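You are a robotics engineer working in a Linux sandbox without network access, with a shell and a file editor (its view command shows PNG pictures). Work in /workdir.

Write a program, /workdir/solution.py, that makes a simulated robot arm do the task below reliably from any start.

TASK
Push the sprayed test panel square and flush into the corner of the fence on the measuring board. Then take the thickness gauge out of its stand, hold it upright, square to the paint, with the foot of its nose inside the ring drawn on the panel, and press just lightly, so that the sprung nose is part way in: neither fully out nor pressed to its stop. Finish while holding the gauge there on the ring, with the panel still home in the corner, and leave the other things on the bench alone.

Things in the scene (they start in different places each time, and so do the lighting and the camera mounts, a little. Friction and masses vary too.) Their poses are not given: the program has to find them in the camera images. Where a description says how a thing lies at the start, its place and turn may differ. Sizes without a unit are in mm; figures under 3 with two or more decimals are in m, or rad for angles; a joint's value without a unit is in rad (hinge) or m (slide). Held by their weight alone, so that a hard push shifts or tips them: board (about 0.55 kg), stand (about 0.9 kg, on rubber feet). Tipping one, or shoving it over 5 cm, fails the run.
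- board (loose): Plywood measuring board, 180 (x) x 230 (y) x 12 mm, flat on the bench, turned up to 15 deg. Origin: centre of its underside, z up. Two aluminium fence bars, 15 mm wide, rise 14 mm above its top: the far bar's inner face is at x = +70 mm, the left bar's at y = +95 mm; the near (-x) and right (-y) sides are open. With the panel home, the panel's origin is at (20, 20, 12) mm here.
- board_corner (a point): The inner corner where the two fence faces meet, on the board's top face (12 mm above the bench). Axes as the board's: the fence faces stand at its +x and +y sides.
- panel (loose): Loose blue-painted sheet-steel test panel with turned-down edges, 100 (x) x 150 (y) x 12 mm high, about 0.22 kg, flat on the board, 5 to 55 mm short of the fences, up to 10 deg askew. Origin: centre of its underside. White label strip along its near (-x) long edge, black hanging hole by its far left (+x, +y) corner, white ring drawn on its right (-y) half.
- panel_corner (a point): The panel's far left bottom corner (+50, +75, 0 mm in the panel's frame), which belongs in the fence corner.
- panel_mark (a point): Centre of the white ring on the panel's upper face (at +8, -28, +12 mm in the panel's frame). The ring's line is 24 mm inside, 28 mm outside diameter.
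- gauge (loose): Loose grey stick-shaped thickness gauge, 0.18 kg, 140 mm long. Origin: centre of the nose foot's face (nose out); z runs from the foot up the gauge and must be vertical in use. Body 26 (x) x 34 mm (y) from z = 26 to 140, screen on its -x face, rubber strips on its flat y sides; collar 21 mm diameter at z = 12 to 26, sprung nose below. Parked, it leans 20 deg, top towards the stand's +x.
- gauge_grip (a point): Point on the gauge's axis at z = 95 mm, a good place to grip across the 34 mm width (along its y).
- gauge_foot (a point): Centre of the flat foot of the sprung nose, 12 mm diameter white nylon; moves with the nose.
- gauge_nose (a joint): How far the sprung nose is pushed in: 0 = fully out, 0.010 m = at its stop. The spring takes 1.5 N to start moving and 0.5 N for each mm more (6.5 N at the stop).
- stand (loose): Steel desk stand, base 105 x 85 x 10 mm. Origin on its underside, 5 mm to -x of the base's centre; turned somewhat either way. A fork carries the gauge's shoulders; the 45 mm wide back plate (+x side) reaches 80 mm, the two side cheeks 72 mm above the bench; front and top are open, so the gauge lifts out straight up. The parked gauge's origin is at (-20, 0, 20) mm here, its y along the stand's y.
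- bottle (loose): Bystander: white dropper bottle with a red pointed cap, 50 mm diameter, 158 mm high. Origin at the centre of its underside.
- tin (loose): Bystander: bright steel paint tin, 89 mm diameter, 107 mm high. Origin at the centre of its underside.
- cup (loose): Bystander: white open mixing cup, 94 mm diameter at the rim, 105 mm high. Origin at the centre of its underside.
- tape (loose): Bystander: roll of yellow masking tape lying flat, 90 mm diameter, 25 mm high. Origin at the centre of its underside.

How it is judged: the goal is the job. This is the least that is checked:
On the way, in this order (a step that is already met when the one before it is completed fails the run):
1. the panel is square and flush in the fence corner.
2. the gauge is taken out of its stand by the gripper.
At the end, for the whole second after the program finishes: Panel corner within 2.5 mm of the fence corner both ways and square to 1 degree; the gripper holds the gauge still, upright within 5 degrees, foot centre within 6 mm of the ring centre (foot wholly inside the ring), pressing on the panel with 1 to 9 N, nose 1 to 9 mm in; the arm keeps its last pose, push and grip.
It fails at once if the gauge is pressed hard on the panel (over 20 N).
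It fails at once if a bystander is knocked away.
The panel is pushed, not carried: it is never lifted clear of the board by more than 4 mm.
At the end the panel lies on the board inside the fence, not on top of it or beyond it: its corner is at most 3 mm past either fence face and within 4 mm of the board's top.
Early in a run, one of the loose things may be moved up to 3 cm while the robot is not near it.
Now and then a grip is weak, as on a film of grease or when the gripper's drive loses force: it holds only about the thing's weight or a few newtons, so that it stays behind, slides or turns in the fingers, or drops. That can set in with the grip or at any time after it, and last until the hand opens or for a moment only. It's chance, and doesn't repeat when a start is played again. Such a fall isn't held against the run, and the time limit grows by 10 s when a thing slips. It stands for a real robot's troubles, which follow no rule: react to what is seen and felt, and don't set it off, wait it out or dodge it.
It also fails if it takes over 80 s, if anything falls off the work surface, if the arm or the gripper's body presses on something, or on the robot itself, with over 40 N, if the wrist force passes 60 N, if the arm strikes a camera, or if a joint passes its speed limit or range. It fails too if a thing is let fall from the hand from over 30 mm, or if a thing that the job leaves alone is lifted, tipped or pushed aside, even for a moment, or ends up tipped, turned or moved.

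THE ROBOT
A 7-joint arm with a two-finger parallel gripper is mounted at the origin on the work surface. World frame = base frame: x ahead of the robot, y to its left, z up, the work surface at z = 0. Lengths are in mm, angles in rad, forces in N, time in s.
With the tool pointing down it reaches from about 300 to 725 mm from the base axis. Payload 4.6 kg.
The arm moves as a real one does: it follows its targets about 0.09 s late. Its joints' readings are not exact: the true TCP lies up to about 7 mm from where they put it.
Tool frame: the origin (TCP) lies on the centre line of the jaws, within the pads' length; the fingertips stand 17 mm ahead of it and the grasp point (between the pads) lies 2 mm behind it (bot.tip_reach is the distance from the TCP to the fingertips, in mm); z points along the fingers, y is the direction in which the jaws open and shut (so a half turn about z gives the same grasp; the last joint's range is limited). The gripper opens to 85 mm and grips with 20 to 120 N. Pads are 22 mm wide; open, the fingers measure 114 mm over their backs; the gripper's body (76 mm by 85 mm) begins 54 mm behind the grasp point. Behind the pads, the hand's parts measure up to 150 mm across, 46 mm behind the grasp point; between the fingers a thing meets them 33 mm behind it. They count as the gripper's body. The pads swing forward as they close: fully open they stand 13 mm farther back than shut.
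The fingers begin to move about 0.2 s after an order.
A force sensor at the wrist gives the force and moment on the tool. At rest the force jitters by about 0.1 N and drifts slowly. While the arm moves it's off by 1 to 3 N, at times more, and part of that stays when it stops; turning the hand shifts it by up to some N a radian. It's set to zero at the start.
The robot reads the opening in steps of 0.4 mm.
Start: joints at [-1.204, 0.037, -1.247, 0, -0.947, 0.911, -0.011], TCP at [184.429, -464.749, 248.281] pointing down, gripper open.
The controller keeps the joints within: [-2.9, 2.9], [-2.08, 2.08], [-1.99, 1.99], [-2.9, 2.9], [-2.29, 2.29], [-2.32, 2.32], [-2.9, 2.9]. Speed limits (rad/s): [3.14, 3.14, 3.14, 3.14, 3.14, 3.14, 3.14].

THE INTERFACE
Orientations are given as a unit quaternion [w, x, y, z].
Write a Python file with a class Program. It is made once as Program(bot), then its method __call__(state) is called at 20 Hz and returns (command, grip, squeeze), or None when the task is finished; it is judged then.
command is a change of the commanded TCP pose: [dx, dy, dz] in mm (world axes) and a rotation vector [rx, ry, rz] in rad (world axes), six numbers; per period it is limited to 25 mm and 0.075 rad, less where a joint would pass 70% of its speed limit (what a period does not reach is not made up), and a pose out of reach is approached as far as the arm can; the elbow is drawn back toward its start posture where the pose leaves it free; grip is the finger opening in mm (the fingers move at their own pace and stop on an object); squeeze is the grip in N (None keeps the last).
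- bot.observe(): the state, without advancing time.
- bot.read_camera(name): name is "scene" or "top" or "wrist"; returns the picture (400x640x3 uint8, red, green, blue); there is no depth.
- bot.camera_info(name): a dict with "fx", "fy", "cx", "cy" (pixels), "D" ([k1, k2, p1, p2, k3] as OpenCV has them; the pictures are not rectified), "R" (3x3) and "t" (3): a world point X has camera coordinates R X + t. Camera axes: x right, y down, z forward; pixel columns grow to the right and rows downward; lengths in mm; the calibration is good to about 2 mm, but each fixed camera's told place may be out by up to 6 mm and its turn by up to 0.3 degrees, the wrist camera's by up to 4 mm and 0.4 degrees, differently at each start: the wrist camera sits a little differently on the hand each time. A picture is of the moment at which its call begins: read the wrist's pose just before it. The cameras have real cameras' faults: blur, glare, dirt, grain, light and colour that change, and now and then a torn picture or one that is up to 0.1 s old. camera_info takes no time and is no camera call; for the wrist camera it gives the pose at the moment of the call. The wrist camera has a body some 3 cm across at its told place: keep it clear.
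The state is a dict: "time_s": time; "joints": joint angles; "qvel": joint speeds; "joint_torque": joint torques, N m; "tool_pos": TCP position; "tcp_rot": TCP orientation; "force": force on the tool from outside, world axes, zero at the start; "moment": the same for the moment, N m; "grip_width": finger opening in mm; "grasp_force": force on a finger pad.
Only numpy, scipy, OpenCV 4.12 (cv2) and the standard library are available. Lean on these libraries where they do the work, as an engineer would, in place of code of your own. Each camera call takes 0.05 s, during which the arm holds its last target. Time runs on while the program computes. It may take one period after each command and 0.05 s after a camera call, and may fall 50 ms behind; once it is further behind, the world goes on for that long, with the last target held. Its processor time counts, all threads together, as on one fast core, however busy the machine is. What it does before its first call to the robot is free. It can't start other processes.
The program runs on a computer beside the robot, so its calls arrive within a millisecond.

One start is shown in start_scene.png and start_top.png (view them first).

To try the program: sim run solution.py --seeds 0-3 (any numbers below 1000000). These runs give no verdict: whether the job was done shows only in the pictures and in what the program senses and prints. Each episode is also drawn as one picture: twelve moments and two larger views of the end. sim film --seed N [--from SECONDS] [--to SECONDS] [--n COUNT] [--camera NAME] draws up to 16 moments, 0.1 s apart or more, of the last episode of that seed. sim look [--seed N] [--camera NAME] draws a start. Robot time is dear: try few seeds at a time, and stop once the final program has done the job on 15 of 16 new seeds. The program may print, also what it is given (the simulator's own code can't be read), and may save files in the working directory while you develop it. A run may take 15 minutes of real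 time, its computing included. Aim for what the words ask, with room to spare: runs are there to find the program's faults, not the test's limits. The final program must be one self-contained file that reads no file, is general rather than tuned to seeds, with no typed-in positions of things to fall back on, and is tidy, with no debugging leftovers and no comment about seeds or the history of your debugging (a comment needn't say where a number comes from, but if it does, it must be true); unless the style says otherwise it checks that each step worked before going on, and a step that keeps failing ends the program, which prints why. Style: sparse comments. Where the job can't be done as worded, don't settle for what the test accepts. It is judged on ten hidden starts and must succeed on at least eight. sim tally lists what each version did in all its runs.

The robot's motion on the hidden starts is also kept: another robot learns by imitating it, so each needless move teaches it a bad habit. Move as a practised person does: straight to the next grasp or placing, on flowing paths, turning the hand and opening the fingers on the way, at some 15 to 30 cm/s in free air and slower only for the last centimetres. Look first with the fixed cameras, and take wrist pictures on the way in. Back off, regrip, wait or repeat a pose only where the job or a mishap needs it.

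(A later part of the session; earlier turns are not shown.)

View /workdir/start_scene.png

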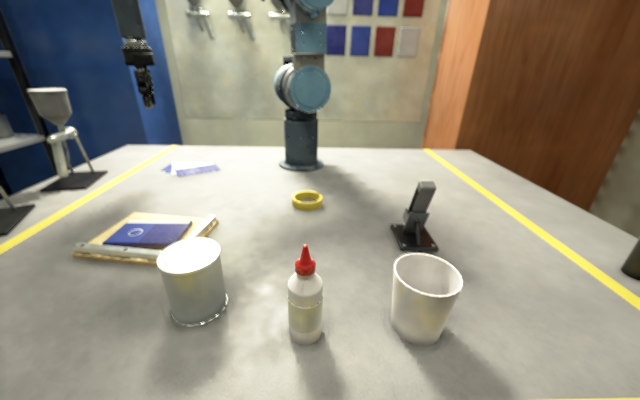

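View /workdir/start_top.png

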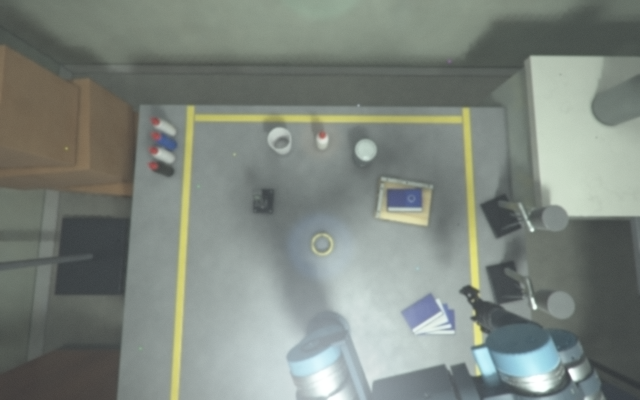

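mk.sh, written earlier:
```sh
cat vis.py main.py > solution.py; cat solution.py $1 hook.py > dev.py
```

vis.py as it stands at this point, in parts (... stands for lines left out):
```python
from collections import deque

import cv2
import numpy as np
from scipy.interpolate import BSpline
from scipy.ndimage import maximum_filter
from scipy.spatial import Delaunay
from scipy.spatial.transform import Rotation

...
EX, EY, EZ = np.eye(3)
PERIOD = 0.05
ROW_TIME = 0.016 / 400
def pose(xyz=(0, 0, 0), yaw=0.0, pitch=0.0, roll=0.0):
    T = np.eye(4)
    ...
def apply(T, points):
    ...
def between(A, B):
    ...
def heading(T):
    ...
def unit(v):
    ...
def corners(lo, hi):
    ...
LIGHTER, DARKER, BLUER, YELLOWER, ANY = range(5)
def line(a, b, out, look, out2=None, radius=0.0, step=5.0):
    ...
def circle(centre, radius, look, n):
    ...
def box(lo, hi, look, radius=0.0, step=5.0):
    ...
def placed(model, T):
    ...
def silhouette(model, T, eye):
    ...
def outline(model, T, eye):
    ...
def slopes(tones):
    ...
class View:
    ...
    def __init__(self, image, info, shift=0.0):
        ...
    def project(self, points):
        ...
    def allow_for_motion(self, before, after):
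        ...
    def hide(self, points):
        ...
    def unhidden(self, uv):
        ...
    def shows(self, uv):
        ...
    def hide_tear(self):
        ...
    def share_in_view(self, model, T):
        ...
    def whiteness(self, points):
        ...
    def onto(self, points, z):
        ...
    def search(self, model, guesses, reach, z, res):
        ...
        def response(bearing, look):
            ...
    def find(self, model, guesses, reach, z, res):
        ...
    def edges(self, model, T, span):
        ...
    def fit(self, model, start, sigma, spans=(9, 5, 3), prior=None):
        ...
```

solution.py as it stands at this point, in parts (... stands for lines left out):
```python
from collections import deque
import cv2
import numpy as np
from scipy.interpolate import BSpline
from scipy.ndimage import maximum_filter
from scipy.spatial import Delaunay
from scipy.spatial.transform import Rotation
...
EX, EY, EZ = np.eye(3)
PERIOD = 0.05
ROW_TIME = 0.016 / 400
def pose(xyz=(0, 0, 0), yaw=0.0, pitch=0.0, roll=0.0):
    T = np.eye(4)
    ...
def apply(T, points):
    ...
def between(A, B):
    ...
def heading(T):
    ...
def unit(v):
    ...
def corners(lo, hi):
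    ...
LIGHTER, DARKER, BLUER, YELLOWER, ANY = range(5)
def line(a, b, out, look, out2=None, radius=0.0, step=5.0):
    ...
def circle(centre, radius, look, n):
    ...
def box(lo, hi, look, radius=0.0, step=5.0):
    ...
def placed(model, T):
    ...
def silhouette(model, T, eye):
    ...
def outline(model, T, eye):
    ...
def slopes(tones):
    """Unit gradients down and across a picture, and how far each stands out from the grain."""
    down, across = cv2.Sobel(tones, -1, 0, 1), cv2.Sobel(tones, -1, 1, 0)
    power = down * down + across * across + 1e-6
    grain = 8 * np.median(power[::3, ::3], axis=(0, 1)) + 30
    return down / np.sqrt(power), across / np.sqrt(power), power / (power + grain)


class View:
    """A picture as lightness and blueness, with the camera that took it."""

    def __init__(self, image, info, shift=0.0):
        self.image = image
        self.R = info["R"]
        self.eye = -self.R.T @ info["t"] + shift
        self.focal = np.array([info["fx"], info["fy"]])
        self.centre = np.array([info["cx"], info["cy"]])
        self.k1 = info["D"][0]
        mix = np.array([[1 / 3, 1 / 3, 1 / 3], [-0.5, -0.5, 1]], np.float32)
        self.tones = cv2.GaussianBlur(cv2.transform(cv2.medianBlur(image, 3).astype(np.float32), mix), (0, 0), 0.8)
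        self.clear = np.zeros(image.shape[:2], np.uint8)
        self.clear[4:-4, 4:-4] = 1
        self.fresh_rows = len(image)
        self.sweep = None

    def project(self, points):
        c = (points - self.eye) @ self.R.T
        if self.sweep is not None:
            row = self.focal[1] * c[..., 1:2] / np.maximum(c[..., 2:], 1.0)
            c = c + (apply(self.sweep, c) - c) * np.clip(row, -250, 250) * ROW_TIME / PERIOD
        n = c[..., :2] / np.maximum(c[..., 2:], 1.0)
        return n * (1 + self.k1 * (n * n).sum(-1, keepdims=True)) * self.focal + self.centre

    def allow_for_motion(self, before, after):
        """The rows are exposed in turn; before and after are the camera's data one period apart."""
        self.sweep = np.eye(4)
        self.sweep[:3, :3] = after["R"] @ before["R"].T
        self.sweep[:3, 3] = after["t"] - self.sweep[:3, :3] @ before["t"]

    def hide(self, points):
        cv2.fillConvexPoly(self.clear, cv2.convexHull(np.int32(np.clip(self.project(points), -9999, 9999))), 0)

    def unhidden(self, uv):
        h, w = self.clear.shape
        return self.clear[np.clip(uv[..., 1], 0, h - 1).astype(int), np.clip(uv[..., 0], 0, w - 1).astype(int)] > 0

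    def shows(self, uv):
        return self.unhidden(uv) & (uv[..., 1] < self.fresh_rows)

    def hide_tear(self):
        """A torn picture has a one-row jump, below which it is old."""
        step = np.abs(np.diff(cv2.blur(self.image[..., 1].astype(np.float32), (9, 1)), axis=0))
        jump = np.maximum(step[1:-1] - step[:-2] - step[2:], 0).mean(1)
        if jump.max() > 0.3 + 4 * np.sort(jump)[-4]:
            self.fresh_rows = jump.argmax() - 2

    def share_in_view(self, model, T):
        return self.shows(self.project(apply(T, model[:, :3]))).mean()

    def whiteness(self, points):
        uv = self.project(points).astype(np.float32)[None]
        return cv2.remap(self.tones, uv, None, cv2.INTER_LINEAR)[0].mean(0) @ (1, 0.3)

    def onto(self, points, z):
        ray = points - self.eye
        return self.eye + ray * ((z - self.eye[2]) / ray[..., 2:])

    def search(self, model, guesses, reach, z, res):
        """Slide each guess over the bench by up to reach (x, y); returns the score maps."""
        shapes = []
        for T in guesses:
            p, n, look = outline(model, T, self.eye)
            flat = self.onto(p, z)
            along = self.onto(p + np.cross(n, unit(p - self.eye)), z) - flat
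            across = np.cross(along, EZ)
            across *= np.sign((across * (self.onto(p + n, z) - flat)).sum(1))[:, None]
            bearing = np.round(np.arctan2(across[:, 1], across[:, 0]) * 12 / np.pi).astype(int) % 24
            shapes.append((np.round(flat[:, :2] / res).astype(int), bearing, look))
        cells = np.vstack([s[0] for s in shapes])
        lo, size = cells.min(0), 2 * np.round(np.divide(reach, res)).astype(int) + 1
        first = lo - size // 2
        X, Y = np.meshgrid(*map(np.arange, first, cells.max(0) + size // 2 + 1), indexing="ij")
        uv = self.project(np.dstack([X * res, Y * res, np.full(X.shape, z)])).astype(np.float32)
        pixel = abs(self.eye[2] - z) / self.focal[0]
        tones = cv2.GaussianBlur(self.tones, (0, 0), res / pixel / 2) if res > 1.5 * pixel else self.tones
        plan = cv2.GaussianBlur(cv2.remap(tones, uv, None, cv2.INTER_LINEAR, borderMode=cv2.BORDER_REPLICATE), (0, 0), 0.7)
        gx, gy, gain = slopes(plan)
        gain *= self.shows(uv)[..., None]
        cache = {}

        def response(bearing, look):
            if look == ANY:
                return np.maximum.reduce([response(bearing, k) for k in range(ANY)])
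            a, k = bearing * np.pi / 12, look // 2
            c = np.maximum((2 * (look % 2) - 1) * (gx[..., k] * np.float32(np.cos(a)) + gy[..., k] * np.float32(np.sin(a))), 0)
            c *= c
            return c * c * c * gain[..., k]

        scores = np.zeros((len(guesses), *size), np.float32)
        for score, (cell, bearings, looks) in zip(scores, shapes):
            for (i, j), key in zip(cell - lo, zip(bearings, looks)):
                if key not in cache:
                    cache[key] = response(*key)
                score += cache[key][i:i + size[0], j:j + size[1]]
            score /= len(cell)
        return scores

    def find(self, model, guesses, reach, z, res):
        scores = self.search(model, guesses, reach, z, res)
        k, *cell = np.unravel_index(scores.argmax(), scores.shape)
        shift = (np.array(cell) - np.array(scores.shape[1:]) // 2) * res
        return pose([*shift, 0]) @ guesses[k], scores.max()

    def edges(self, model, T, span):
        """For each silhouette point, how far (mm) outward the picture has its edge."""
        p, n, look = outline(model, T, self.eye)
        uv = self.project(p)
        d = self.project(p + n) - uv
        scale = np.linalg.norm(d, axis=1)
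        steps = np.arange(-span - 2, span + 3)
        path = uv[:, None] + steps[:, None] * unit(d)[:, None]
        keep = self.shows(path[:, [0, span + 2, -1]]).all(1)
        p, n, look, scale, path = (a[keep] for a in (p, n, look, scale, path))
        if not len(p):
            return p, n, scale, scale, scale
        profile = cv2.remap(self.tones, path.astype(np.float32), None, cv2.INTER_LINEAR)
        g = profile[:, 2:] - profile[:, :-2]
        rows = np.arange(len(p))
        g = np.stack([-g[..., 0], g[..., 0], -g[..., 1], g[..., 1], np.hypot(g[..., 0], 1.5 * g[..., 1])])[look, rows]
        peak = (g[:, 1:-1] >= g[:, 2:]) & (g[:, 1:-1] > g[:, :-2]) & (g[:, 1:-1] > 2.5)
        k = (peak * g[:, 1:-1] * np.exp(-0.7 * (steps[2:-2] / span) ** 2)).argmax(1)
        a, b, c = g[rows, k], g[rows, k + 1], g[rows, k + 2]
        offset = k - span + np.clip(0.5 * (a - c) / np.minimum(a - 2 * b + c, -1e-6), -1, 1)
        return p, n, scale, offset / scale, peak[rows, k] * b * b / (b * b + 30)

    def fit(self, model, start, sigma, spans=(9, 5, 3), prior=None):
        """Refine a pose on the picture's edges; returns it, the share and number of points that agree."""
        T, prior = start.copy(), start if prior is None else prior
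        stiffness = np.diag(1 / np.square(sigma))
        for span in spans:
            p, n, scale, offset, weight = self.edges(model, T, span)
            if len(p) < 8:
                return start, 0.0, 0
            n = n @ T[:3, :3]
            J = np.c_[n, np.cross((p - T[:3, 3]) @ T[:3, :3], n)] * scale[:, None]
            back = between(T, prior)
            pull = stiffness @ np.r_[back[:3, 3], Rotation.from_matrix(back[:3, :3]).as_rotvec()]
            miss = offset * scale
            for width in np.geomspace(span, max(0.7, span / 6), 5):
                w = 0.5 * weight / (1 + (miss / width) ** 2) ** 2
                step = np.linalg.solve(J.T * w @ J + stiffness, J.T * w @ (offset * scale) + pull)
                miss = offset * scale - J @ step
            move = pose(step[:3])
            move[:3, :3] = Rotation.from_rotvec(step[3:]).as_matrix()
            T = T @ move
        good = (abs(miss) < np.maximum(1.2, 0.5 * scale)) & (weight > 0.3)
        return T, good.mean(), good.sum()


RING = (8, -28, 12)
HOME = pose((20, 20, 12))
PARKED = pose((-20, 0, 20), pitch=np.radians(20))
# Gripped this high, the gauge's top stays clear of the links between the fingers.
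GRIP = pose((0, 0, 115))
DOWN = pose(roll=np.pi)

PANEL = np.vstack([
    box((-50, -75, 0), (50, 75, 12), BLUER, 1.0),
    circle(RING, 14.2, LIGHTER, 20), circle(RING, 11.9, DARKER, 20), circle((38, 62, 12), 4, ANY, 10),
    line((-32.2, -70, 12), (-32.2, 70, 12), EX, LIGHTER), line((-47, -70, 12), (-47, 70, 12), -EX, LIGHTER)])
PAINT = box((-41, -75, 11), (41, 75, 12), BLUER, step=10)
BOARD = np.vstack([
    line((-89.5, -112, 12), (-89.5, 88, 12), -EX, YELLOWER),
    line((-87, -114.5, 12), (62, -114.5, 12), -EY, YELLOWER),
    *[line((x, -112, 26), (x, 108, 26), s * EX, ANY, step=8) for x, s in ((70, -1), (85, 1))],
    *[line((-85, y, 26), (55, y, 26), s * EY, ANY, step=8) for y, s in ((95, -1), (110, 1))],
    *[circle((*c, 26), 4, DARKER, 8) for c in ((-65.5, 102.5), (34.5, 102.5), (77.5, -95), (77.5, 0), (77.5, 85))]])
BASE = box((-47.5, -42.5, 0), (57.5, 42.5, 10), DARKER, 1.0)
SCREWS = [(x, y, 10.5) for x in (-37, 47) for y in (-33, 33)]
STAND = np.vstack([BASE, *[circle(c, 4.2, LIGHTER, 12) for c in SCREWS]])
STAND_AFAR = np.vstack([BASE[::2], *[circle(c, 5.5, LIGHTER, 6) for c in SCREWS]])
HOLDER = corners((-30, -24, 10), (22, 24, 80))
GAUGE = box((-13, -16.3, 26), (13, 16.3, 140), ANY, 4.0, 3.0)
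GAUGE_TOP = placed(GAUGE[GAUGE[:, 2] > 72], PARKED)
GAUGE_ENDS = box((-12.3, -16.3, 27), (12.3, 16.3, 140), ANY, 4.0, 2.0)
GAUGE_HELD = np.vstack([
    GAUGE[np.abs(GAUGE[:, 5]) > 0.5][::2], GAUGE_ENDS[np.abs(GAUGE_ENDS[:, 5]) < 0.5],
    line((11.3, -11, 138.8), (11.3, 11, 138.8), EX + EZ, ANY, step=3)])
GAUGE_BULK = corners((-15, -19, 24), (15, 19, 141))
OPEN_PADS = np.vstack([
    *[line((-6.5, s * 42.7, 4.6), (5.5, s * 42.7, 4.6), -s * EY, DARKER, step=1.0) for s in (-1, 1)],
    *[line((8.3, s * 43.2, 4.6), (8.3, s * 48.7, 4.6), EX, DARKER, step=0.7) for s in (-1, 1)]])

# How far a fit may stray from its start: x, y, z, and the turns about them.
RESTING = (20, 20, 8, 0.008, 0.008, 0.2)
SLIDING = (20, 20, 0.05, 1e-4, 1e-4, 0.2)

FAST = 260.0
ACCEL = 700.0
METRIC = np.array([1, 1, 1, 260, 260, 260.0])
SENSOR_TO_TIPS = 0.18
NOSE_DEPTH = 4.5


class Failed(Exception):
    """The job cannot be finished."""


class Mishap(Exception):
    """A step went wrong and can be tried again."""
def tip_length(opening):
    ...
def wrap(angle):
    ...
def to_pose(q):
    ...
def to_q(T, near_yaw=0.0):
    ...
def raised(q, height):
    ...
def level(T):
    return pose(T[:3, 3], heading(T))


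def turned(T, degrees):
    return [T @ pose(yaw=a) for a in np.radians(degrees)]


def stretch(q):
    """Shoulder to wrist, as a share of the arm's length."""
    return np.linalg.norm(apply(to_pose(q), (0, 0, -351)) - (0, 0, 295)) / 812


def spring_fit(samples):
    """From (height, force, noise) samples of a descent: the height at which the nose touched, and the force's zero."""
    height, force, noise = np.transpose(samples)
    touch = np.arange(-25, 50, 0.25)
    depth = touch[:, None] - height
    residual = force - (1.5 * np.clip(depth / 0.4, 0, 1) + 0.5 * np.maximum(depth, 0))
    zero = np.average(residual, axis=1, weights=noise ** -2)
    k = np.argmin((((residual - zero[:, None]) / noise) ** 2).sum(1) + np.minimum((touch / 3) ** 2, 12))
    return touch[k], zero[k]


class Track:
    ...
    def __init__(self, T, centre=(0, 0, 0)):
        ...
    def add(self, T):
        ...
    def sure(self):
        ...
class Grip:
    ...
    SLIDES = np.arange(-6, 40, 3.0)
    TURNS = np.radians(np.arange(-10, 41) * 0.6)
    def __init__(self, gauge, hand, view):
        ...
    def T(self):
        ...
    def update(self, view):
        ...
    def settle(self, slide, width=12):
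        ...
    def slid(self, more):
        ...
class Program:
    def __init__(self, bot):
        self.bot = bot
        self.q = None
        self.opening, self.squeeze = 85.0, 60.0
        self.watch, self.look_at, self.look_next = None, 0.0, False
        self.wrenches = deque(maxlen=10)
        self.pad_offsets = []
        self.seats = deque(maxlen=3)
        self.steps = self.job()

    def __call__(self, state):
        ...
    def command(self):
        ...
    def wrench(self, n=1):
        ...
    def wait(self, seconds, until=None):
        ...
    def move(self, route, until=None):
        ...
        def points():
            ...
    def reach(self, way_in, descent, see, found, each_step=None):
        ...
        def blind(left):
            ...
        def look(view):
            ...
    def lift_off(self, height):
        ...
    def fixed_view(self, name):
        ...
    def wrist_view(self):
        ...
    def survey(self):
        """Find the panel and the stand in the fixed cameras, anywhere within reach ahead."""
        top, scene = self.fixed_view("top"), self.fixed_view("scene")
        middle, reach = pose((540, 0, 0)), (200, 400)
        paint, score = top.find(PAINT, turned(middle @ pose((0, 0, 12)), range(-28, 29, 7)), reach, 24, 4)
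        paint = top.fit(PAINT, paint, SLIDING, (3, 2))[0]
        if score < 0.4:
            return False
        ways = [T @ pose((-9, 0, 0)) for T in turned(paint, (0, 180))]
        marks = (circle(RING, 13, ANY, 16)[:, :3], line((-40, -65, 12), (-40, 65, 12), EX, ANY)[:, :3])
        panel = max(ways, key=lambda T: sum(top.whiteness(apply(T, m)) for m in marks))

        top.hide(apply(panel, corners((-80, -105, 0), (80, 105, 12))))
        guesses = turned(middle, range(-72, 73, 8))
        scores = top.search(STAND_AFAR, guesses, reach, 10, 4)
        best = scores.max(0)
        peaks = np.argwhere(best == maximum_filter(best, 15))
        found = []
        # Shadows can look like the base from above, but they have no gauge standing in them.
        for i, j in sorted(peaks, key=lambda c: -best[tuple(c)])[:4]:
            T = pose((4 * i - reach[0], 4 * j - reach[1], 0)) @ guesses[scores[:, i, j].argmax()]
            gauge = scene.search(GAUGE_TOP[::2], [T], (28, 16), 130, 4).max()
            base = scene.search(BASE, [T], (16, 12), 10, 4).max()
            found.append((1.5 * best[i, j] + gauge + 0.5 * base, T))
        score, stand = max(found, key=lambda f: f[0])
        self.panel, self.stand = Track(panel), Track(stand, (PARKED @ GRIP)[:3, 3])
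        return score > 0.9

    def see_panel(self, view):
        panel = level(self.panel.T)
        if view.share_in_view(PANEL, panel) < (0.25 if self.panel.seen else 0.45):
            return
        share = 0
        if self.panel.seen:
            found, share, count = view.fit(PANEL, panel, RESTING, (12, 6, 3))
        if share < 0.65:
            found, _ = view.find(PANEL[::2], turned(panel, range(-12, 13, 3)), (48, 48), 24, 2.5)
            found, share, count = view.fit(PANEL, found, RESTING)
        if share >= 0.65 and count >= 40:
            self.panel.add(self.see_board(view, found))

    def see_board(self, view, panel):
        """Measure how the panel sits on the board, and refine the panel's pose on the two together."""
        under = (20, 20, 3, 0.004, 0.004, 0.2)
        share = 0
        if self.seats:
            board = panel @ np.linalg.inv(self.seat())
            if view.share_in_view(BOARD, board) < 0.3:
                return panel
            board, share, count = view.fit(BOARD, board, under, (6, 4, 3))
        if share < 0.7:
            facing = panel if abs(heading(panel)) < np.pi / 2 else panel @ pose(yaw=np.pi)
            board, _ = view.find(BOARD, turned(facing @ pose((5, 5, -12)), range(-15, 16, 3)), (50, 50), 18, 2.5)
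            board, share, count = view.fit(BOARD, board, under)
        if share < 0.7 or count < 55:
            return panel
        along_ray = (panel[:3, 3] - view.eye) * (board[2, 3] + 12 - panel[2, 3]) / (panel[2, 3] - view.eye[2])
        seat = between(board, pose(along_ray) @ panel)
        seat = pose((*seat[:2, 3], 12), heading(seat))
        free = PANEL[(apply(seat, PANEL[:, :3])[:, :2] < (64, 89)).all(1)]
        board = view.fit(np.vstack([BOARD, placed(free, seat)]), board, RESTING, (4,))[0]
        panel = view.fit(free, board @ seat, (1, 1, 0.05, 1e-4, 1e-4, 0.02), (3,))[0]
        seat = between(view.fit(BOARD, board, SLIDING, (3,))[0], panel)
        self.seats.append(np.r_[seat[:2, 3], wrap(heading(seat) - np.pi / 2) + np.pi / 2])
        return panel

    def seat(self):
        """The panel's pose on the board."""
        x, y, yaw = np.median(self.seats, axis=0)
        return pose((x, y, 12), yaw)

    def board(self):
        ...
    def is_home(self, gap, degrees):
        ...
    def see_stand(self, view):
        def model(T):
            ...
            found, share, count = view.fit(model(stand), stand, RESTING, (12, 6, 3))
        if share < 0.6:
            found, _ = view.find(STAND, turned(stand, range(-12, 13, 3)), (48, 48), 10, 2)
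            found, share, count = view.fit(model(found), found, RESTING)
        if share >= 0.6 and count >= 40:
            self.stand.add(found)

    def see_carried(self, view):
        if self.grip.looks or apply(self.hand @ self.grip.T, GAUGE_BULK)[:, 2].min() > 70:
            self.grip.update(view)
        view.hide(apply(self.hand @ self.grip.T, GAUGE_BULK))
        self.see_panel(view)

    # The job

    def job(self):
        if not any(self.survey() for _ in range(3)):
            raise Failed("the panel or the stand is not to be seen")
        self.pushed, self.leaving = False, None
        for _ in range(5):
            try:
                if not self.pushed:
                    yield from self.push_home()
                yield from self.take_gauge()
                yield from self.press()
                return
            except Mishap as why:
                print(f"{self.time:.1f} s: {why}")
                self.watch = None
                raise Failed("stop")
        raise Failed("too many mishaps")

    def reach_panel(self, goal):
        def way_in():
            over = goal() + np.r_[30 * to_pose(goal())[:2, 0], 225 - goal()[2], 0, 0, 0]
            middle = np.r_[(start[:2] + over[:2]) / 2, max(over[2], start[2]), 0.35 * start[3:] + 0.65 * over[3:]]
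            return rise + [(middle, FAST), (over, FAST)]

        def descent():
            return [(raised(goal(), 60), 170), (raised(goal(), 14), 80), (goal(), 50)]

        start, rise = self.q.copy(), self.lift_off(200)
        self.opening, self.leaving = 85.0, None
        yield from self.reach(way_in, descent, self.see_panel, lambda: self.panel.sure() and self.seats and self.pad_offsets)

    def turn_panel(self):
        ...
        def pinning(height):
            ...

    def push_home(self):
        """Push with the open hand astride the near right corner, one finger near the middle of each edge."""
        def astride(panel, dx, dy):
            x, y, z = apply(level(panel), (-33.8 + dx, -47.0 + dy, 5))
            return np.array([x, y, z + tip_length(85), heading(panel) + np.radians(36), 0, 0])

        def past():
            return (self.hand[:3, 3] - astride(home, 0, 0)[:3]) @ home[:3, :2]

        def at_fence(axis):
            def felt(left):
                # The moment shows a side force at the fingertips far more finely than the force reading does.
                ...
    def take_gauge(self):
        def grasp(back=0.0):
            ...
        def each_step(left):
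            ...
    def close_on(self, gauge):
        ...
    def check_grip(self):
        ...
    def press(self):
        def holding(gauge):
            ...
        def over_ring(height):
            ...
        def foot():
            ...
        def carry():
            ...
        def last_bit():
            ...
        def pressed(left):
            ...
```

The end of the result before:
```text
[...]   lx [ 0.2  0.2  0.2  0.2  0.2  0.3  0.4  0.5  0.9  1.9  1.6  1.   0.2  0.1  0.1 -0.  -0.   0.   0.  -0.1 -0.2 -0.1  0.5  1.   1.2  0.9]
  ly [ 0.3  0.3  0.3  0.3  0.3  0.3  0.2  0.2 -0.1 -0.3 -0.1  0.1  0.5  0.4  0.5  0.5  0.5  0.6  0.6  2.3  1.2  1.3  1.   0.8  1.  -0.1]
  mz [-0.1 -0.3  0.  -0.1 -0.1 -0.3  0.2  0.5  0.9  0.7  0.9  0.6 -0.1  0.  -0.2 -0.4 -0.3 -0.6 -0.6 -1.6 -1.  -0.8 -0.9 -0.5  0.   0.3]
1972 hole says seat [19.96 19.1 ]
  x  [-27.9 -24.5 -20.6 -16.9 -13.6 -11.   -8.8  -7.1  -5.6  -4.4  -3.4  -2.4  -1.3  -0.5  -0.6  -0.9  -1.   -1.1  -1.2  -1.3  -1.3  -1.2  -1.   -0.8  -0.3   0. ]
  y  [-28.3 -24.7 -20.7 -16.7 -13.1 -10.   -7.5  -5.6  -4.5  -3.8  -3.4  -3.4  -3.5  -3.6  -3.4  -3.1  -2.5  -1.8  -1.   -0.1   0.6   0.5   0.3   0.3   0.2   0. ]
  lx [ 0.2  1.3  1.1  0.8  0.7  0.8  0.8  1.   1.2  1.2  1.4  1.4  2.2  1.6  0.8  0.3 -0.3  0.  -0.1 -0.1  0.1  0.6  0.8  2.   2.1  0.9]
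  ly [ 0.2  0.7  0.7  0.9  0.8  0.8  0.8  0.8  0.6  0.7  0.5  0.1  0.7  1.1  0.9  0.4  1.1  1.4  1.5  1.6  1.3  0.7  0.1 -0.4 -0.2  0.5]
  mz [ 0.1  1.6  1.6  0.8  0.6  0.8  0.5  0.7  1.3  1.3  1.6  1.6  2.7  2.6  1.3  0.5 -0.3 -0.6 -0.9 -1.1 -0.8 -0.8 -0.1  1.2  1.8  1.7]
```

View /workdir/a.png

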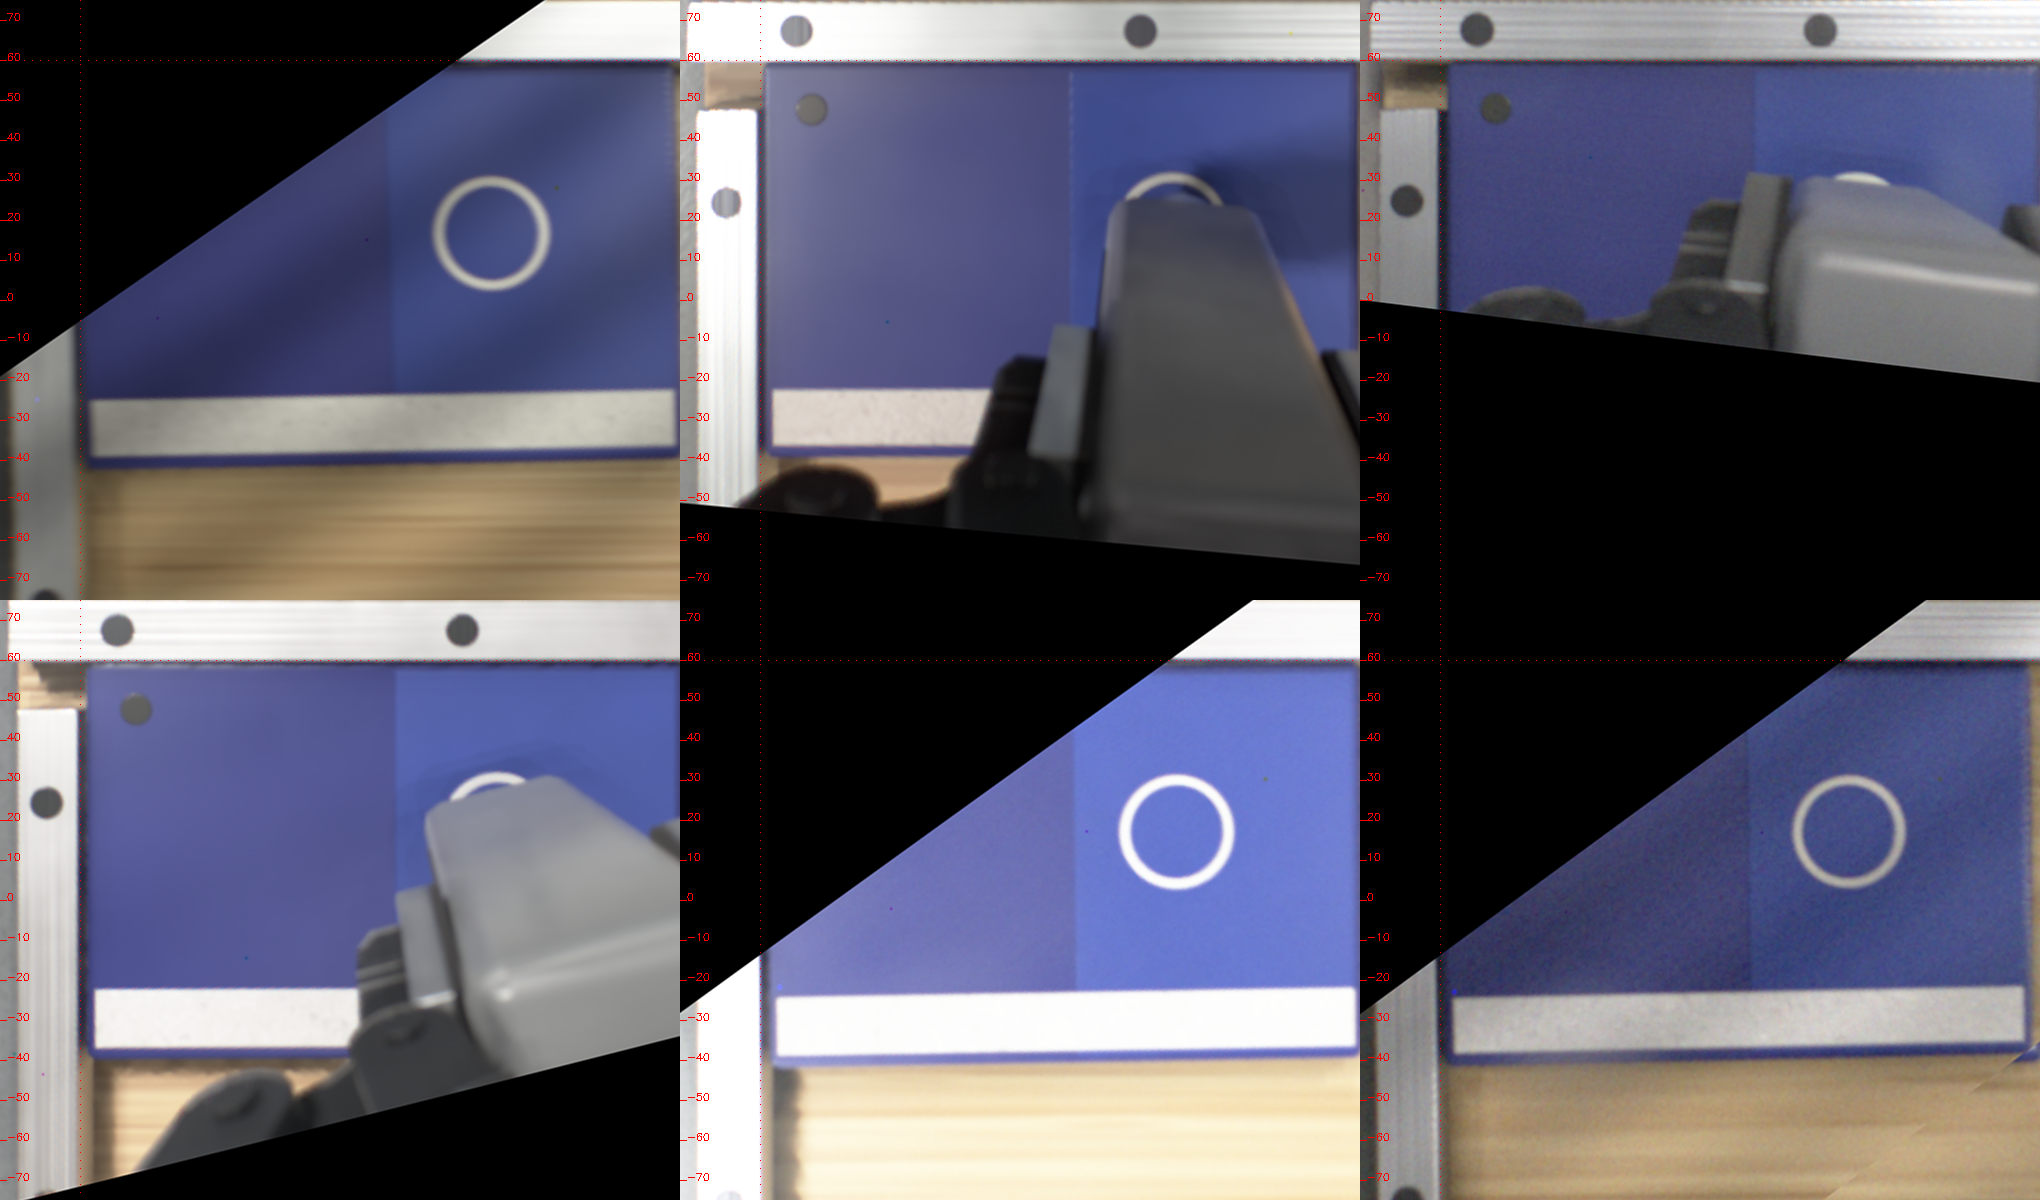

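```bash
cd /workdir; python3 - <<'E'
s=open('main.py').read()

# panel sighting
a=s.index('    def see_panel(');b=s.index('    def seat(self)')
s=s[:a]+'''    def see_panel(self, view):
        panel = level(self.panel.T)
        if view.share_in_view(PANEL, panel) < (0.2 if self.panel.seen else 0.45):
            return
        if self.seats and self.see_seated(view, self.board(), self.seat()):
            return
        found, share, count = view.fit(PANEL, panel, RESTING, (12, 6, 3))
        if share < 0.75 or not self.panel.seen:
            found, _ = view.find(PANEL[::2], turned(panel, range(-12, 13, 3)), (48, 48), 24, 2.5)
            found, share, count = view.fit(PANEL, found, RESTING)
        if share < 0.65 or count < 70:
            return
        if not self.seats or view.share_in_view(BOARD, self.board()) > 0.3:
            facing = found if abs(heading(found)) < np.pi / 2 else found @ pose(yaw=np.pi)
            board, _ = view.find(BOARD, turned(facing @ pose((5, 5, -12)), range(-15, 16, 3)), (50, 50), 18, 2.5)
            seat = between(view.fit(BOARD, board, SLIDING)[0], found)
            seat = pose((*seat[:2, 3], 12), heading(seat))
            if self.see_seated(view, found @ np.linalg.inv(seat), seat):
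                return
        self.panel.add(found)

    def see_seated(self, view, board, seat):
        """Fit the board and the panel as one, then measure from the same picture how the panel sits."""
        if view.share_in_view(BOARD, board) < 0.3:
            return False
        clear_of_fences = PANEL[(apply(seat, PANEL[:, :3])[:, :2] < (64, 89)).all(1)]
        board = view.fit(np.vstack([BOARD, placed(clear_of_fences, seat)]), board, RESTING, (12, 6, 3))[0]
        board, share, count = view.fit(BOARD, board, SLIDING, (4, 3))
        panel, panel_share, panel_count = view.fit(clear_of_fences, board @ seat, (1, 1, 0.05, 1e-4, 1e-4, 0.01), (6, 3))
        if share < 0.72 or count < 55 or panel_share < 0.6:
            return False
        if panel_count >= 45:
            seat = between(board, panel)
            self.seats.append(np.r_[seat[:2, 3], wrap(heading(seat) - np.pi / 2) + np.pi / 2])
        self.panel.add(board @ seat)
        return True

'''+s[b:]

a=s.index('    def see_carried(');s=s[:a]+'''    def see_loose(self, view):
        """Follow a gauge that lies where it fell."""
        if view.share_in_view(GAUGE_LOOSE, self.loose.T) > 0.5:
            found, share, count = view.fit(GAUGE_LOOSE, self.loose.T, (4, 4, 6, 0.04, 0.04, 0.03), (10, 6, 3))
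            if share > 0.5 and count >= 35:
                self.loose.add(found)

    def search_bench(self, view):
        """The best match for a gauge lying anywhere in a wrist picture, and its score."""
        def lying(xy, z, degrees):
            return [pose((*xy, z + half), a, np.pi / 2) @ pose(yaw=roll)
                    for a in np.radians(degrees) for half, roll in ((13, 0), (17, np.pi / 2))]

        middle = view.onto(view.eye + view.R[2], 0)[:2]
        guesses = lying(middle, 5, np.arange(0, 360, 7.5))
        scores = view.search(GAUGE_LOOSE[::3], guesses, (200, 200), 22, 4)
        found = []
        for (k, i, j), _ in peaks(scores, 7, 6):
            xy, bearing = middle + 4 * np.array([i, j]) - 200, k // 2 * 7.5
            degrees = bearing + np.r_[-4, 0, 4, 176, 180, 184]
            floor = self.floor(np.array([[*xy, 0]]))[0]
            T, _ = view.find(GAUGE_LOOSE[::2], lying(xy, floor, degrees), (24, 24), floor + 20, 2)
            T = view.fit(GAUGE_LOOSE, T, (4, 4, 8, 0.08, 0.08, 0.05), (10, 6, 3))[0]
            found.append((view.search(GAUGE_LOOSE, [T], (1, 1), floor + 20, 1).max(), T))
        print('search', [(round(float(a), 2), show(T)[:3]) for a, T in found])
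        return max(found, key=lambda f: f[0])

    def floor(self, points):
        """The height of what lies flat on the bench under the points."""
        height = np.zeros(len(points))
        board = self.board()
        for T, lo, hi, top in ((self.stand.T, (-47.5, -42.5), (57.5, 42.5), 10), (board, (-90, -115), (90, 115), 12),
                               (self.panel.T, (-50, -75), (50, 75), 24),
                               (board, (70, -115), (85, 115), 26), (board, (-90, 95), (57, 110), 26)):
            xy = apply(np.linalg.inv(level(T)), points)[:, :2]
            height[((xy > lo) & (xy < hi)).all(1)] = top
        return height

    def bystanders(self):
        """What stands on the bench, from the first top picture, as rows of x, y, radius, height."""
        top, rows = self.top, [(*self.stand.T[:2, 3], 32, 80)]
        for model, radius, height, n in ((circle((0, 0, 106), 45, ANY, 40), 47, 107, 2),
                                         (circle((0, 0, 25), 46, YELLOWER, 24), 45, 25, 1)):
            scores = top.search(model, [pose((580, 0, 0))], (320, 400), height, 4)
            rows += [(260 + 4 * i, -400 + 4 * j, radius, height) for (_, i, j), _ in peaks(scores, 21, n)]
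        cells = np.mgrid[260:900:5, -400:400:5, 140:141].reshape(3, -1).T
        u, v = top.project(cells).astype(int).T
        red, green, blue = cv2.blur(top.image, (3, 3))[v, u].astype(int).T
        return np.array(rows + [(*cells[np.argmax(red - np.maximum(green, blue) - abs(green - blue))][:2], 25, 158)])

    def see_carried(self, view):
        if self.grip.looks or self.hand[2, 3] > self.gripped_at + 35:
            self.grip.update(view)
        view.hide(apply(self.hand @ self.grip.T, GAUGE_BULK))
        self.see_panel(view)

'''+s[s.index('    # The job'):]

a=s.index('    def job(');b=s.index('    def reach_panel(')
s=s[:a]+'''    def job(self):
        if not any(self.survey() for _ in range(3)):
            raise Failed("the panel or the stand is not to be seen")
        for _ in range(6):
            try:
                if self.grip and not self.gripping():
                    yield from self.find_gauge()
                if not self.pushed:
                    if self.grip:
                        yield from self.park_gauge()
                    yield from self.push_home()
                if not self.grip:
                    yield from self.take_gauge()
                yield from self.press()
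                return
            except Mishap as why:
                print(f"At {self.time:.1f} s {why}.")
                self.watch = self.leaving = None
        raise Failed("too many mishaps")

'''+s[b:]
s=s.replace('''        self.steps = self.job()
''','''        self.pushed, self.leaving = False, None
        self.grip = self.loose = None
        self.obstacles = np.zeros((0, 4))
        self.steps = self.job()
''')
s=s.replace('''        best = scores.max(0)
        peaks = np.argwhere(best == maximum_filter(best, 15))
''','').replace('''        for i, j in sorted(peaks, key=lambda c: -best[tuple(c)])[:4]:
            T = pose((4 * i - reach[0], 4 * j - reach[1], 0)) @ guesses[scores[:, i, j].argmax()]
''','''        for (k, i, j), outline_score in peaks(scores, 15, 4):
            T = pose((4 * i - reach[0], 4 * j - reach[1], 0)) @ guesses[k]
''').replace("1.5 * best[i, j]","1.5 * outline_score").replace("        return score > 0.9","        self.top = top\n        return score > 0.9")
s=s.replace('''def spring_fit''','''def peaks(scores, apart, n):
    """The n best separate places in a stack of score maps, as ((map, row, column), score)."""
    best = scores.max(0)
    cells = sorted(map(tuple, np.argwhere(best == maximum_filter(best, apart))), key=lambda c: -best[c])[:n]
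    return [((scores[:, i, j].argmax(), i, j), best[i, j]) for i, j in cells]


def spring_fit''')
a=s.index('def stretch');b=s.index('def peaks')
s=s[:a]+'''def arm_q(T):
    """As to_q, with the yaw that the last joint can reach."""
    x, y, _ = apply(T, WRIST)
    return to_q(T, np.arctan2(y, x))


def within_reach(q):
    x, y, z = apply(to_pose(q), WRIST)
    return 260 < np.linalg.norm((x, y, z) - SHOULDER) < 785 and abs(q[3] - np.arctan2(y, x)) < 2.45


'''+s[b:]
s=s.replace('''DOWN = pose(roll=np.pi)
''','''DOWN = pose(roll=np.pi)
SHOULDER = np.array([0, 0, 295])
WRIST = (0, 0, -351)
# The hand, its camera and the forearm as spheres in the tool frame: x, y, z, radius.
HAND = np.array([(0, -35, 0, 14), (0, 35, 0, 14), (0, -48, -45, 26), (0, 48, -45, 26), (0, 0, -90, 48),
                 (68, -15, -126, 20), (0, 0, -160, 50), (0, 0, -240, 55), (0, 0, -350, 90)])
''')
s=s.replace("GAUGE_BULK =",'''GAUGE_LOOSE = placed(np.vstack([
    GAUGE, *[line((0, 0, z0), (0, 0, z1), s * (EX + EY), ANY, radius=r, step=2)
             for z0, z1, r in ((1, 11, 6), (13, 25, 10.5)) for s in (-1, 1)],
    line((-3, -3, 0), (3, 3, 0), -EZ, ANY, step=1.5), line((-3, 3, 0), (3, -3, 0), -EZ, ANY, step=1.5)]),
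    np.linalg.inv(MIDDLE))
GAUGE_BULK =''').replace("DOWN = pose(roll","MIDDLE = pose((0, 0, 80))\nDOWN = pose(roll")

a=s.index('        def past():');s=s[:a]+'''        def at_far_fence(left):
            # The moment shows a side force at the fingertips far more finely than the force reading does.
            load = np.linalg.norm(self.wrench()[3:5] - rest) / SENSOR_TO_TIPS
            past = (self.hand[:3, 3] - astride(home, 0, 0)[:3]) @ home[:3, 0]
            if past < -6:
                sliding.append(load)
            return past > -0.5 and load > np.median(sliding) + 0.5

        if abs(heading(self.panel.T)) > np.pi / 2:
            yield from self.turn_panel()
        yield from self.reach_panel(lambda: astride(self.panel.T, -6, -6))
        home, rest, sliding = self.board() @ HOME, self.wrench(3)[3:5], deque([0.6], maxlen=5)
        print('seat', show(self.seat()), 'panel', show(self.panel.T), 'pads', np.median(self.pad_offsets, axis=0), len(self.pad_offsets))
        # Pushed aslant, the panel rolls square on the far fence but sticks to it; it is then slid along to the left one.
        near = astride(home, -4, -6)
        route = [((self.q + near) / 2, 130), (near, 26), (astride(home, 4, 2), 16)]
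        felt = yield from self.move(lambda: route, at_far_fence)
        x, y = (self.q[:3] - astride(home, 0, 0)[:3]) @ home[:3, :2]
        print('felt', felt, x, y, np.median(sliding))
        route = [(astride(home, x + 0.5, y + 3.6), 16), (astride(home, x + 1.3, y + 4.4), 16)]
        yield from self.move(lambda: route)
        yield from self.wait(0.05)
        self.panel = Track(home)
        self.panel.add(home)
        self.seats.clear()
        self.seats.append(np.r_[HOME[:2, 3], 0])
        self.pushed, self.leaving = True, self.hand[:2, 3]

    def check_panel(self, gap, degrees):
        if len(self.seats) == 3 and not self.is_home(gap, degrees):
            self.pushed = False
            raise Mishap("the panel is not flush in the corner")

    def gauge(self):
        """The gauge's pose while it is not in the hand."""
        return self.loose.T @ np.linalg.inv(MIDDLE) if self.loose else self.stand.T @ PARKED

    def has_room(self, q):
        centres = apply(to_pose(q), HAND[:, :3])[:, None]
        beside = np.linalg.norm(centres[..., :2] - self.obstacles[:, :2], axis=2) - self.obstacles[:, 2]
        above = centres[..., 2] - self.obstacles[:, 3]
        return within_reach(q) and (np.hypot(np.maximum(beside, 0), np.maximum(above, 0)) > HAND[:, 3:] + 3).all()

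    def grasp(self, spin, lean, back=0.0):
        """The hand on the gauge, spun about its axis and leaning off it, or drawn back from there."""
        hand = self.gauge() @ GRIP @ pose(yaw=spin, pitch=-lean) @ DOWN @ pose((0, 0, 19 - tip_length(34)))
        tips = apply(hand, corners((-11, -20, 0), (11, 20, tip_length(30))))
        rise = max(0, (self.floor(tips) + 4 - tips[:, 2]).max())
        return raised(arm_q(hand @ pose((0, 0, -back / 3))), rise + back * 2 / 3)

    def choose_grasp(self):
        """As nearly along the gauge's axis as reach and room allow."""
        spins = np.radians([0, 180, 90, 270]) if self.loose else [0]
        for lean in np.radians(np.arange(0, 71, 2)):
            for spin, side in product(spins, (1, -1) if self.loose else (1,)):
                qs = [self.grasp(spin, side * lean, back) for back in (0, 100)]
                if abs(qs[0][4]) < 0.82 and abs(qs[0][5]) < 0.4 and all(map(self.has_room, qs)):
                    return spin, side * lean
        raise Failed("the gauge is where the hand cannot take it")

    def take_gauge(self):
        def grasp(back=0.0):
            return self.grasp(spin, lean, back)

        def each_step(left):
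            if left < 220:
                self.opening = 52 if self.loose else 62
            if self.leaving is not None:
                self.check_panel(1.7, 0.7)

        spin, lean = self.choose_grasp()
        rise = self.lift_off(225) if np.linalg.norm(self.q[:2] - grasp()[:2]) > 70 else []
        track, see = (self.loose, self.see_loose) if self.loose else (self.stand, self.see_stand)
        track.seen = track.seen[-1:]
        yield from self.reach(lambda: rise + [(grasp(115), FAST)],
                              lambda: [(grasp(55), 150), (grasp(22), 90), (grasp(), 30 if self.loose else 60)],
                              see, track.sure, each_step)
        print('lean', np.degrees(lean), np.degrees(spin), 'seats', np.array(self.seats).ravel())
        self.leaving, self.opening = None, 15
        yield from self.wait(0.15)
        self.grip, self.gripped_at = Grip(self.gauge(), self.hand, self.wrist_view()), self.hand[2, 3]
        yield from self.wait(0.6, lambda: self.width < 35)
        yield from self.wait(0.05)
        self.check_grip()

    def gripping(self):
        return 22 < self.width < 37

    def check_grip(self):
        if not self.gripping():
            raise Mishap("the gauge is not in the fingers")
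        self.trail.append((self.hand @ self.grip.T @ MIDDLE)[:3, 3])

    def holding(self, gauge):
        return arm_q(gauge @ np.linalg.inv(self.grip.T))

    def press(self):
        def over_ring(height):
            return self.holding(pose(apply(self.panel.T, RING) + height * EZ, yaw))

        def foot():
            return (self.hand @ self.grip.T)[:3, 3] - apply(self.panel.T, RING)

        def carry():
            slow = 35 if self.grip.doubtful else FAST
            return lift + [(over_ring(90), FAST), (over_ring(50), min(180, slow)), (over_ring(28), min(100, slow)),
                           (over_ring(12), 35), *last_bit()]

        def last_bit():
            return [(over_ring(6), 20), (over_ring(-16), 20)]

        def pressed(left):
            self.check_grip()
            if left > 85:
                return False
            self.check_panel(2.3, 0.9)
            height, lead = foot()[2], self.hand[2, 3] - self.q[2]
            if height < 14:
                self.watch = None
            samples.append((self.hand[2, 3], self.wrench()[2], 0.25 + 0.08 * abs(lead)))
            self.touch, self.zero = spring_fit(np.array(samples) - (self.hand[2, 3] - height, 0, 0))
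            return len(samples) > 3 and self.touch - height + lead > NOSE_DEPTH - 0.3

        def settle():
            self.watch = self.see_carried
            yield from self.wait(0.35)
            self.check_grip()
            return self.wrench(3)[2] - self.zero

        def turning(candidate):
            return abs(self.holding(pose(apply(self.panel.T, RING), candidate))[3] - self.q[3])

        gauge = self.hand @ self.grip.T
        for yaw in sorted(heading(gauge) + np.radians(np.arange(0, 360, 15)), key=turning):
            if self.has_room(over_ring(0)) and self.has_room(over_ring(80)):
                break
        else:
            raise Failed("there is no room to hold the gauge upright on the ring")
        lift = self.lift_gauge(yaw)
        route, self.watch = carry, self.see_carried
        for _ in range(3):
            samples = []
            yield from self.move(route, pressed)
            force = yield from settle()
            if force > 1 and abs(self.touch) > 7:
                self.grip.slid(self.touch)
            if 1 < force < 9 and abs(force - NOSE_FORCE) > 1.2:
                self.q = raised(self.q, 1.5 * (force - NOSE_FORCE))
                force = yield from settle()
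            tilt = np.degrees(np.arccos((self.hand @ self.grip.T)[2, 2]))
            print('seats', np.array(self.seats).ravel(), 'grip', self.grip.index, self.grip.anchor, self.grip.doubtful)
            print('press', self.touch, force, foot(), tilt)
            if 2.4 < force < 5.6 and np.linalg.norm(foot()[:2]) < 3.5 and tilt < 3.5:
                return
            yield from self.move(lambda: [(raised(clear, 14), 60)] if (clear := None) else [(up, 60)]) if False else iter(())
            up = raised(self.q, 14)
            yield from self.move(lambda: [(up, 80)])
            route = lambda: [(over_ring(12), 80), *last_bit()]
        raise Failed("the gauge will not sit lightly on the ring")

    def lift_gauge(self, yaw):
        """Control points that lift the gauge straight up, then begin to right it."""
        start, gauge = self.q.copy(), self.hand @ self.grip.T
        if gauge[2, 2] > 0.8:
            clear = self.holding(pose((*gauge[:2, 3], 125), yaw, 0.3 * np.arccos(min(gauge[2, 2], 1))))
            return [(raised(start, 25), 150), (raised(start, 60), 220), (clear, FAST)]
        upright = self.holding(pose(gauge[:3, 3], yaw))
        return [(raised(start, 25), 120), (raised(start, 150), 220), (np.r_[start[:2], 240, upright[3:]], FAST)]

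    def park_gauge(self):
        """Put the gauge back in its stand, to have the hand free."""
        def over_stand(height):
            return raised(self.holding(self.stand.T @ PARKED), height)

        if not all(within_reach(over_stand(h)) for h in (0, 100)):
            raise Failed("the panel must be pushed again, but the gauge cannot be put back")
        route = [(np.r_[self.q[:2], max(self.q[2], 235), self.q[3:]], FAST), (over_stand(115), FAST),
                 (over_stand(85), 120), (over_stand(20), 60), (over_stand(8), 25)]
        yield from self.move(lambda: route, lambda left: self.check_grip())
        rest = self.wrench(3)[2]
        yield from self.move(lambda: [(over_stand(-4), 15)], lambda left: self.wrench()[2] > rest + 2)
        self.opening, self.grip, self.loose = 62, None, None
        yield from self.wait(0.45)
        route = [(raised(self.q, 100), FAST)]
        yield from self.move(lambda: route)

    def find_gauge(self):
        """After losing the gauge: look whether it is still in its stand, and if not, where it lies."""
        # The fingers take a moment to close on nothing, so the gauge left them some steps back.
        lost = self.trail[0] if self.trail else self.gauge()[:3, 3]
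        self.grip, self.opening = None, 85.0
        self.trail.clear()
        if not self.loose and np.linalg.norm(lost[:2] - (self.gauge() @ MIDDLE)[:2, 3]) < 60:
            route = [(raised(self.grasp(*self.choose_grasp(), 80), 10), 200)]
            yield from self.move(lambda: route)
            yield from self.wait(0.3)
            wrist, scene = self.wrist_view(), self.fixed_view("scene")
            seen = (wrist.search(GAUGE_TOP[GAUGE_TOP[:, 2] > 115], [self.stand.T], (2, 2), 140, 0.5).max(),
                    scene.search(GAUGE_TOP[::2], [self.stand.T], (16, 12), 130, 4).max())
            print('parked?', seen)
            if sum(seen) > 0.95:
                return
        self.obstacles = self.bystanders()
        print('obstacles', self.obstacles)
        for step in (0, -150, 130):
            bearing = np.arctan2(lost[1], lost[0])
            radius = np.clip(np.hypot(*lost[:2]) + 40 + step, 340, 680)
            look = np.r_[radius * np.cos(bearing), radius * np.sin(bearing), 300, bearing, 0, 0]
            route = self.lift_off(200) + [(look, FAST)]
            yield from self.move(lambda: route)
            yield from self.wait(0.25)
            view = self.wrist_view()
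            self.see_panel(view)
            score, found = self.search_bench(view)
            if score > 0.42:
                self.loose = Track(found, apply(np.linalg.inv(MIDDLE), GRIP[:3, 3]))
                return
        raise Failed("the gauge was dropped and cannot be found")
'''
s=s.replace("            yield from self.move(lambda: [(raised(clear, 14), 60)] if (clear := None) else [(up, 60)]) if False else iter(())\n","")
s=s.replace("NOSE_DEPTH = 4.5\n","NOSE_DEPTH = 4.5\nNOSE_FORCE = 1.5 + 0.5 * NOSE_DEPTH\n")
s=s.replace("        self.obstacles = np.zeros((0, 4))\n","        self.obstacles = np.zeros((0, 4))\n        self.trail = deque(maxlen=3)\n")
open('main.py','w').write(s)
v=open('vis.py').read().replace("from collections import deque\n","from collections import deque\nfrom itertools import product\n");open('vis.py','w').write(v)
E
sed -i "s/'GAUGE',/'GAUGE','GAUGE_LOOSE',/" hook.py; sh mk.sh; sim run dev.py --seeds 0,30,12,15,16,17
```

```text
seed 0: stopped at 12.35 s: the arm or the gripper's body pressed on something with over 40 N (gripper body on gauge_c0) (12.35 s, 0.33 s of it while the program computed)
  peaks (forces smoothed over 0.04 s; joint_speed as a share of its limit): {'wrist_N': 3.26, 'joint_speed': 0.33}
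  printed:
    seat [ 1.36 -1.47 12.    6.95  0.    0.  ] panel [552.43 157.57  13.73  -6.73  -0.06   0.37] pads [-2.26  1.78 -0.66] 7
    felt True 1.9959302460276722 -0.05462299183354332 0.978343379973151
    lean 0.0 0.0 seats [20.34 20.33  0.   20.44 20.48 -0.   20.4  20.63  0.  ]
    At 10.0 s the gauge is not in the fingers.
    parked? (np.float32(0.6579177), np.float32(0.6608941))
    lean 0.0 0.0 seats [20.34 20.33  0.   20.44 20.48 -0.   20.4  20.63  0.  ]
seed 30: ran (15.02 s, 0.32 s of it while the program computed)
  peaks (forces smoothed over 0.04 s; joint_speed as a share of its limit): {'wrist_N': 7.52, 'joint_speed': 0.45}
  printed:
    seat [ -5.98 -17.13  12.     7.87   0.     0.  ] panel [611.44 125.92  13.51  10.7   -0.27  -0.07] pads [-2.24  0.61  2.13] 7
    felt True 2.017631254568692 -0.06978272960180122 0.7441126602823434
    lean 12.000000000000002 0.0 seats [19.98 20.22  0.   19.96 20.37  0.   19.99 20.54 -0.  ]
    seats [19.98 20.22  0.   19.96 20.37  0.   19.99 20.54 -0.  ] grip (2, np.int64(10)) (2, 10) False
    press -2.5 3.821888856982338 [ 0.91 -0.   -6.26] 0.046060474971834194
    /workdir/d/r_4694.pkl
seed 12: ran (16.08 s, 0.33 s of it while the program computed)
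  peaks (forces smoothed over 0.04 s; joint_speed as a share of its limit): {'wrist_N': 4.27, 'joint_speed': 0.41}
  printed:
    seat [ -0.66 -24.12  12.    -7.61   0.     0.  ] panel [ 531.45 -315.67   13.46  -16.87   -0.24   -0.12] pads [ 1.45  0.21 -2.07] 7
    felt True 1.0927409002688007 -0.9830750093574177 0.3297474314441357
    lean 10.0 0.0 seats [19.93 19.9  -0.   19.94 19.85 -0.   19.99 19.98 -0.  ]
    seats [19.83 19.25 -0.   19.81 18.79  0.   19.7  18.88  0.  ] grip (2, np.int64(10)) (2, 10) False
    press -1.75 3.5158015227343986 [ 1.05 -0.41 -6.49] 0.07556679441729648
    /workdir/d/r_2878.pkl
seed 15: ran (16.92 s, 0.28 s of it while the program computed)
  peaks (forces smoothed over 0.04 s; joint_speed as a share of its limit): {'wrist_N': 5.15, 'joint_speed': 0.32}
  printed:
    seat [ 2.04 -2.14 12.    1.1   0.    0.  ] panel [585.91 189.43  13.48 -11.89  -0.37   0.32] pads [ 0.79 -3.1  -2.06] 7
    felt True 2.2905465581914464 0.2787237787627087 0.6379431549915565
    lean 0.0 0.0 seats [20.   19.9  -0.   20.03 20.15 -0.   20.05 20.66 -0.  ]
    seats [20.11 20.32 -0.01 19.95 20.24 -0.   19.82 20.27 -0.  ] grip (2, np.int64(9)) (2, 10) False
    press -0.5 4.0265197991464055 [-1.77  0.57 -5.29] 1.1310239083360574
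    /workdir/d/r_4562.pkl
seed 16: ran (15.59 s, 0.19 s of it while the program computed)
  peaks (forces smoothed over 0.04 s; joint_speed as a share of its limit): {'wrist_N': 4.25, 'joint_speed': 0.39}
  printed:
    seat [ -1.9  -19.11  12.    -6.65   0.     0.  ] panel [ 615.27 -272.53   13.44  -11.11   -0.45   -0.11] pads [-1.92 -0.11 -1.81] 7
    felt True 1.875231118868832 -0.14424135744257316 0.5262768595743952
    lean 14.0 0.0 seats [19.97 20.16 -0.   19.93 20.5  -0.   19.96 20.1   0.  ]
    seats [19.95 20.05 -0.   19.95 20.01 -0.   19.93 19.98 -0.01] grip (2, np.int64(10)) (2, 10) False
    press 0.75 3.6884345429430807 [ 0.62 -0.31 -4.09] 0.06721697207656359
    /workdir/d/r_5925.pkl
seed 17: stopped at 22.60 s: the program stopped with an error, or used up its computing time (22.6 s, 0.2 s of it while the program computed)
  peaks (forces smoothed over 0.04 s; joint_speed as a share of its limit): {'wrist_N': 3.82, 'joint_speed': 0.27}
  printed:
    Traceback (most recent call last):
      File "/workdir/dev.py", line 1074, in __call__
        pickle.dump((s.log,s.pics,_ev),open(fn,'wb'))
        ~~~~~~~~~~~^^^^^^^^^^^^^^^^^^^^^^^^^^^^^^^^^^
    OSError: [Errno 27] File too large
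    seat [-19.3  -17.12  12.    -7.95   0.     0.  ] panel [487.12 262.37  13.25 -11.93  -0.32   0.29] pads [ 2.67 -0.04 -2.34] 7
    felt True 1.6615362344686158 -0.2531380192661459 0.7686240616465208
    At 11.7 s the wrist camera does not find what it came for.
    At 13.8 s the wrist camera does not find what it came for.
    At 16.0 s the wrist camera does not find what it came for.
    At 18.1 s the wrist camera does not find what it came for.
    At 20.3 s the wrist camera does not find what it came for.
    At 22.4 s the wrist camera does not find what it came for.
    Giving up: too many mishaps
    /workdir/d/r_4922.pkl
seed 0 drawn, picture: /workdir/pics/film_45_0.png
seed 12 drawn, picture: /workdir/pics/film_45_12.png
seed 15 drawn, picture: /workdir/pics/film_45_15.png
seed 16 drawn, picture: /workdir/pics/film_45_16.png
seed 17 drawn, picture: /workdir/pics/film_45_17.png
seed 30 drawn, picture: /workdir/pics/film_45_30.png
6 run
```

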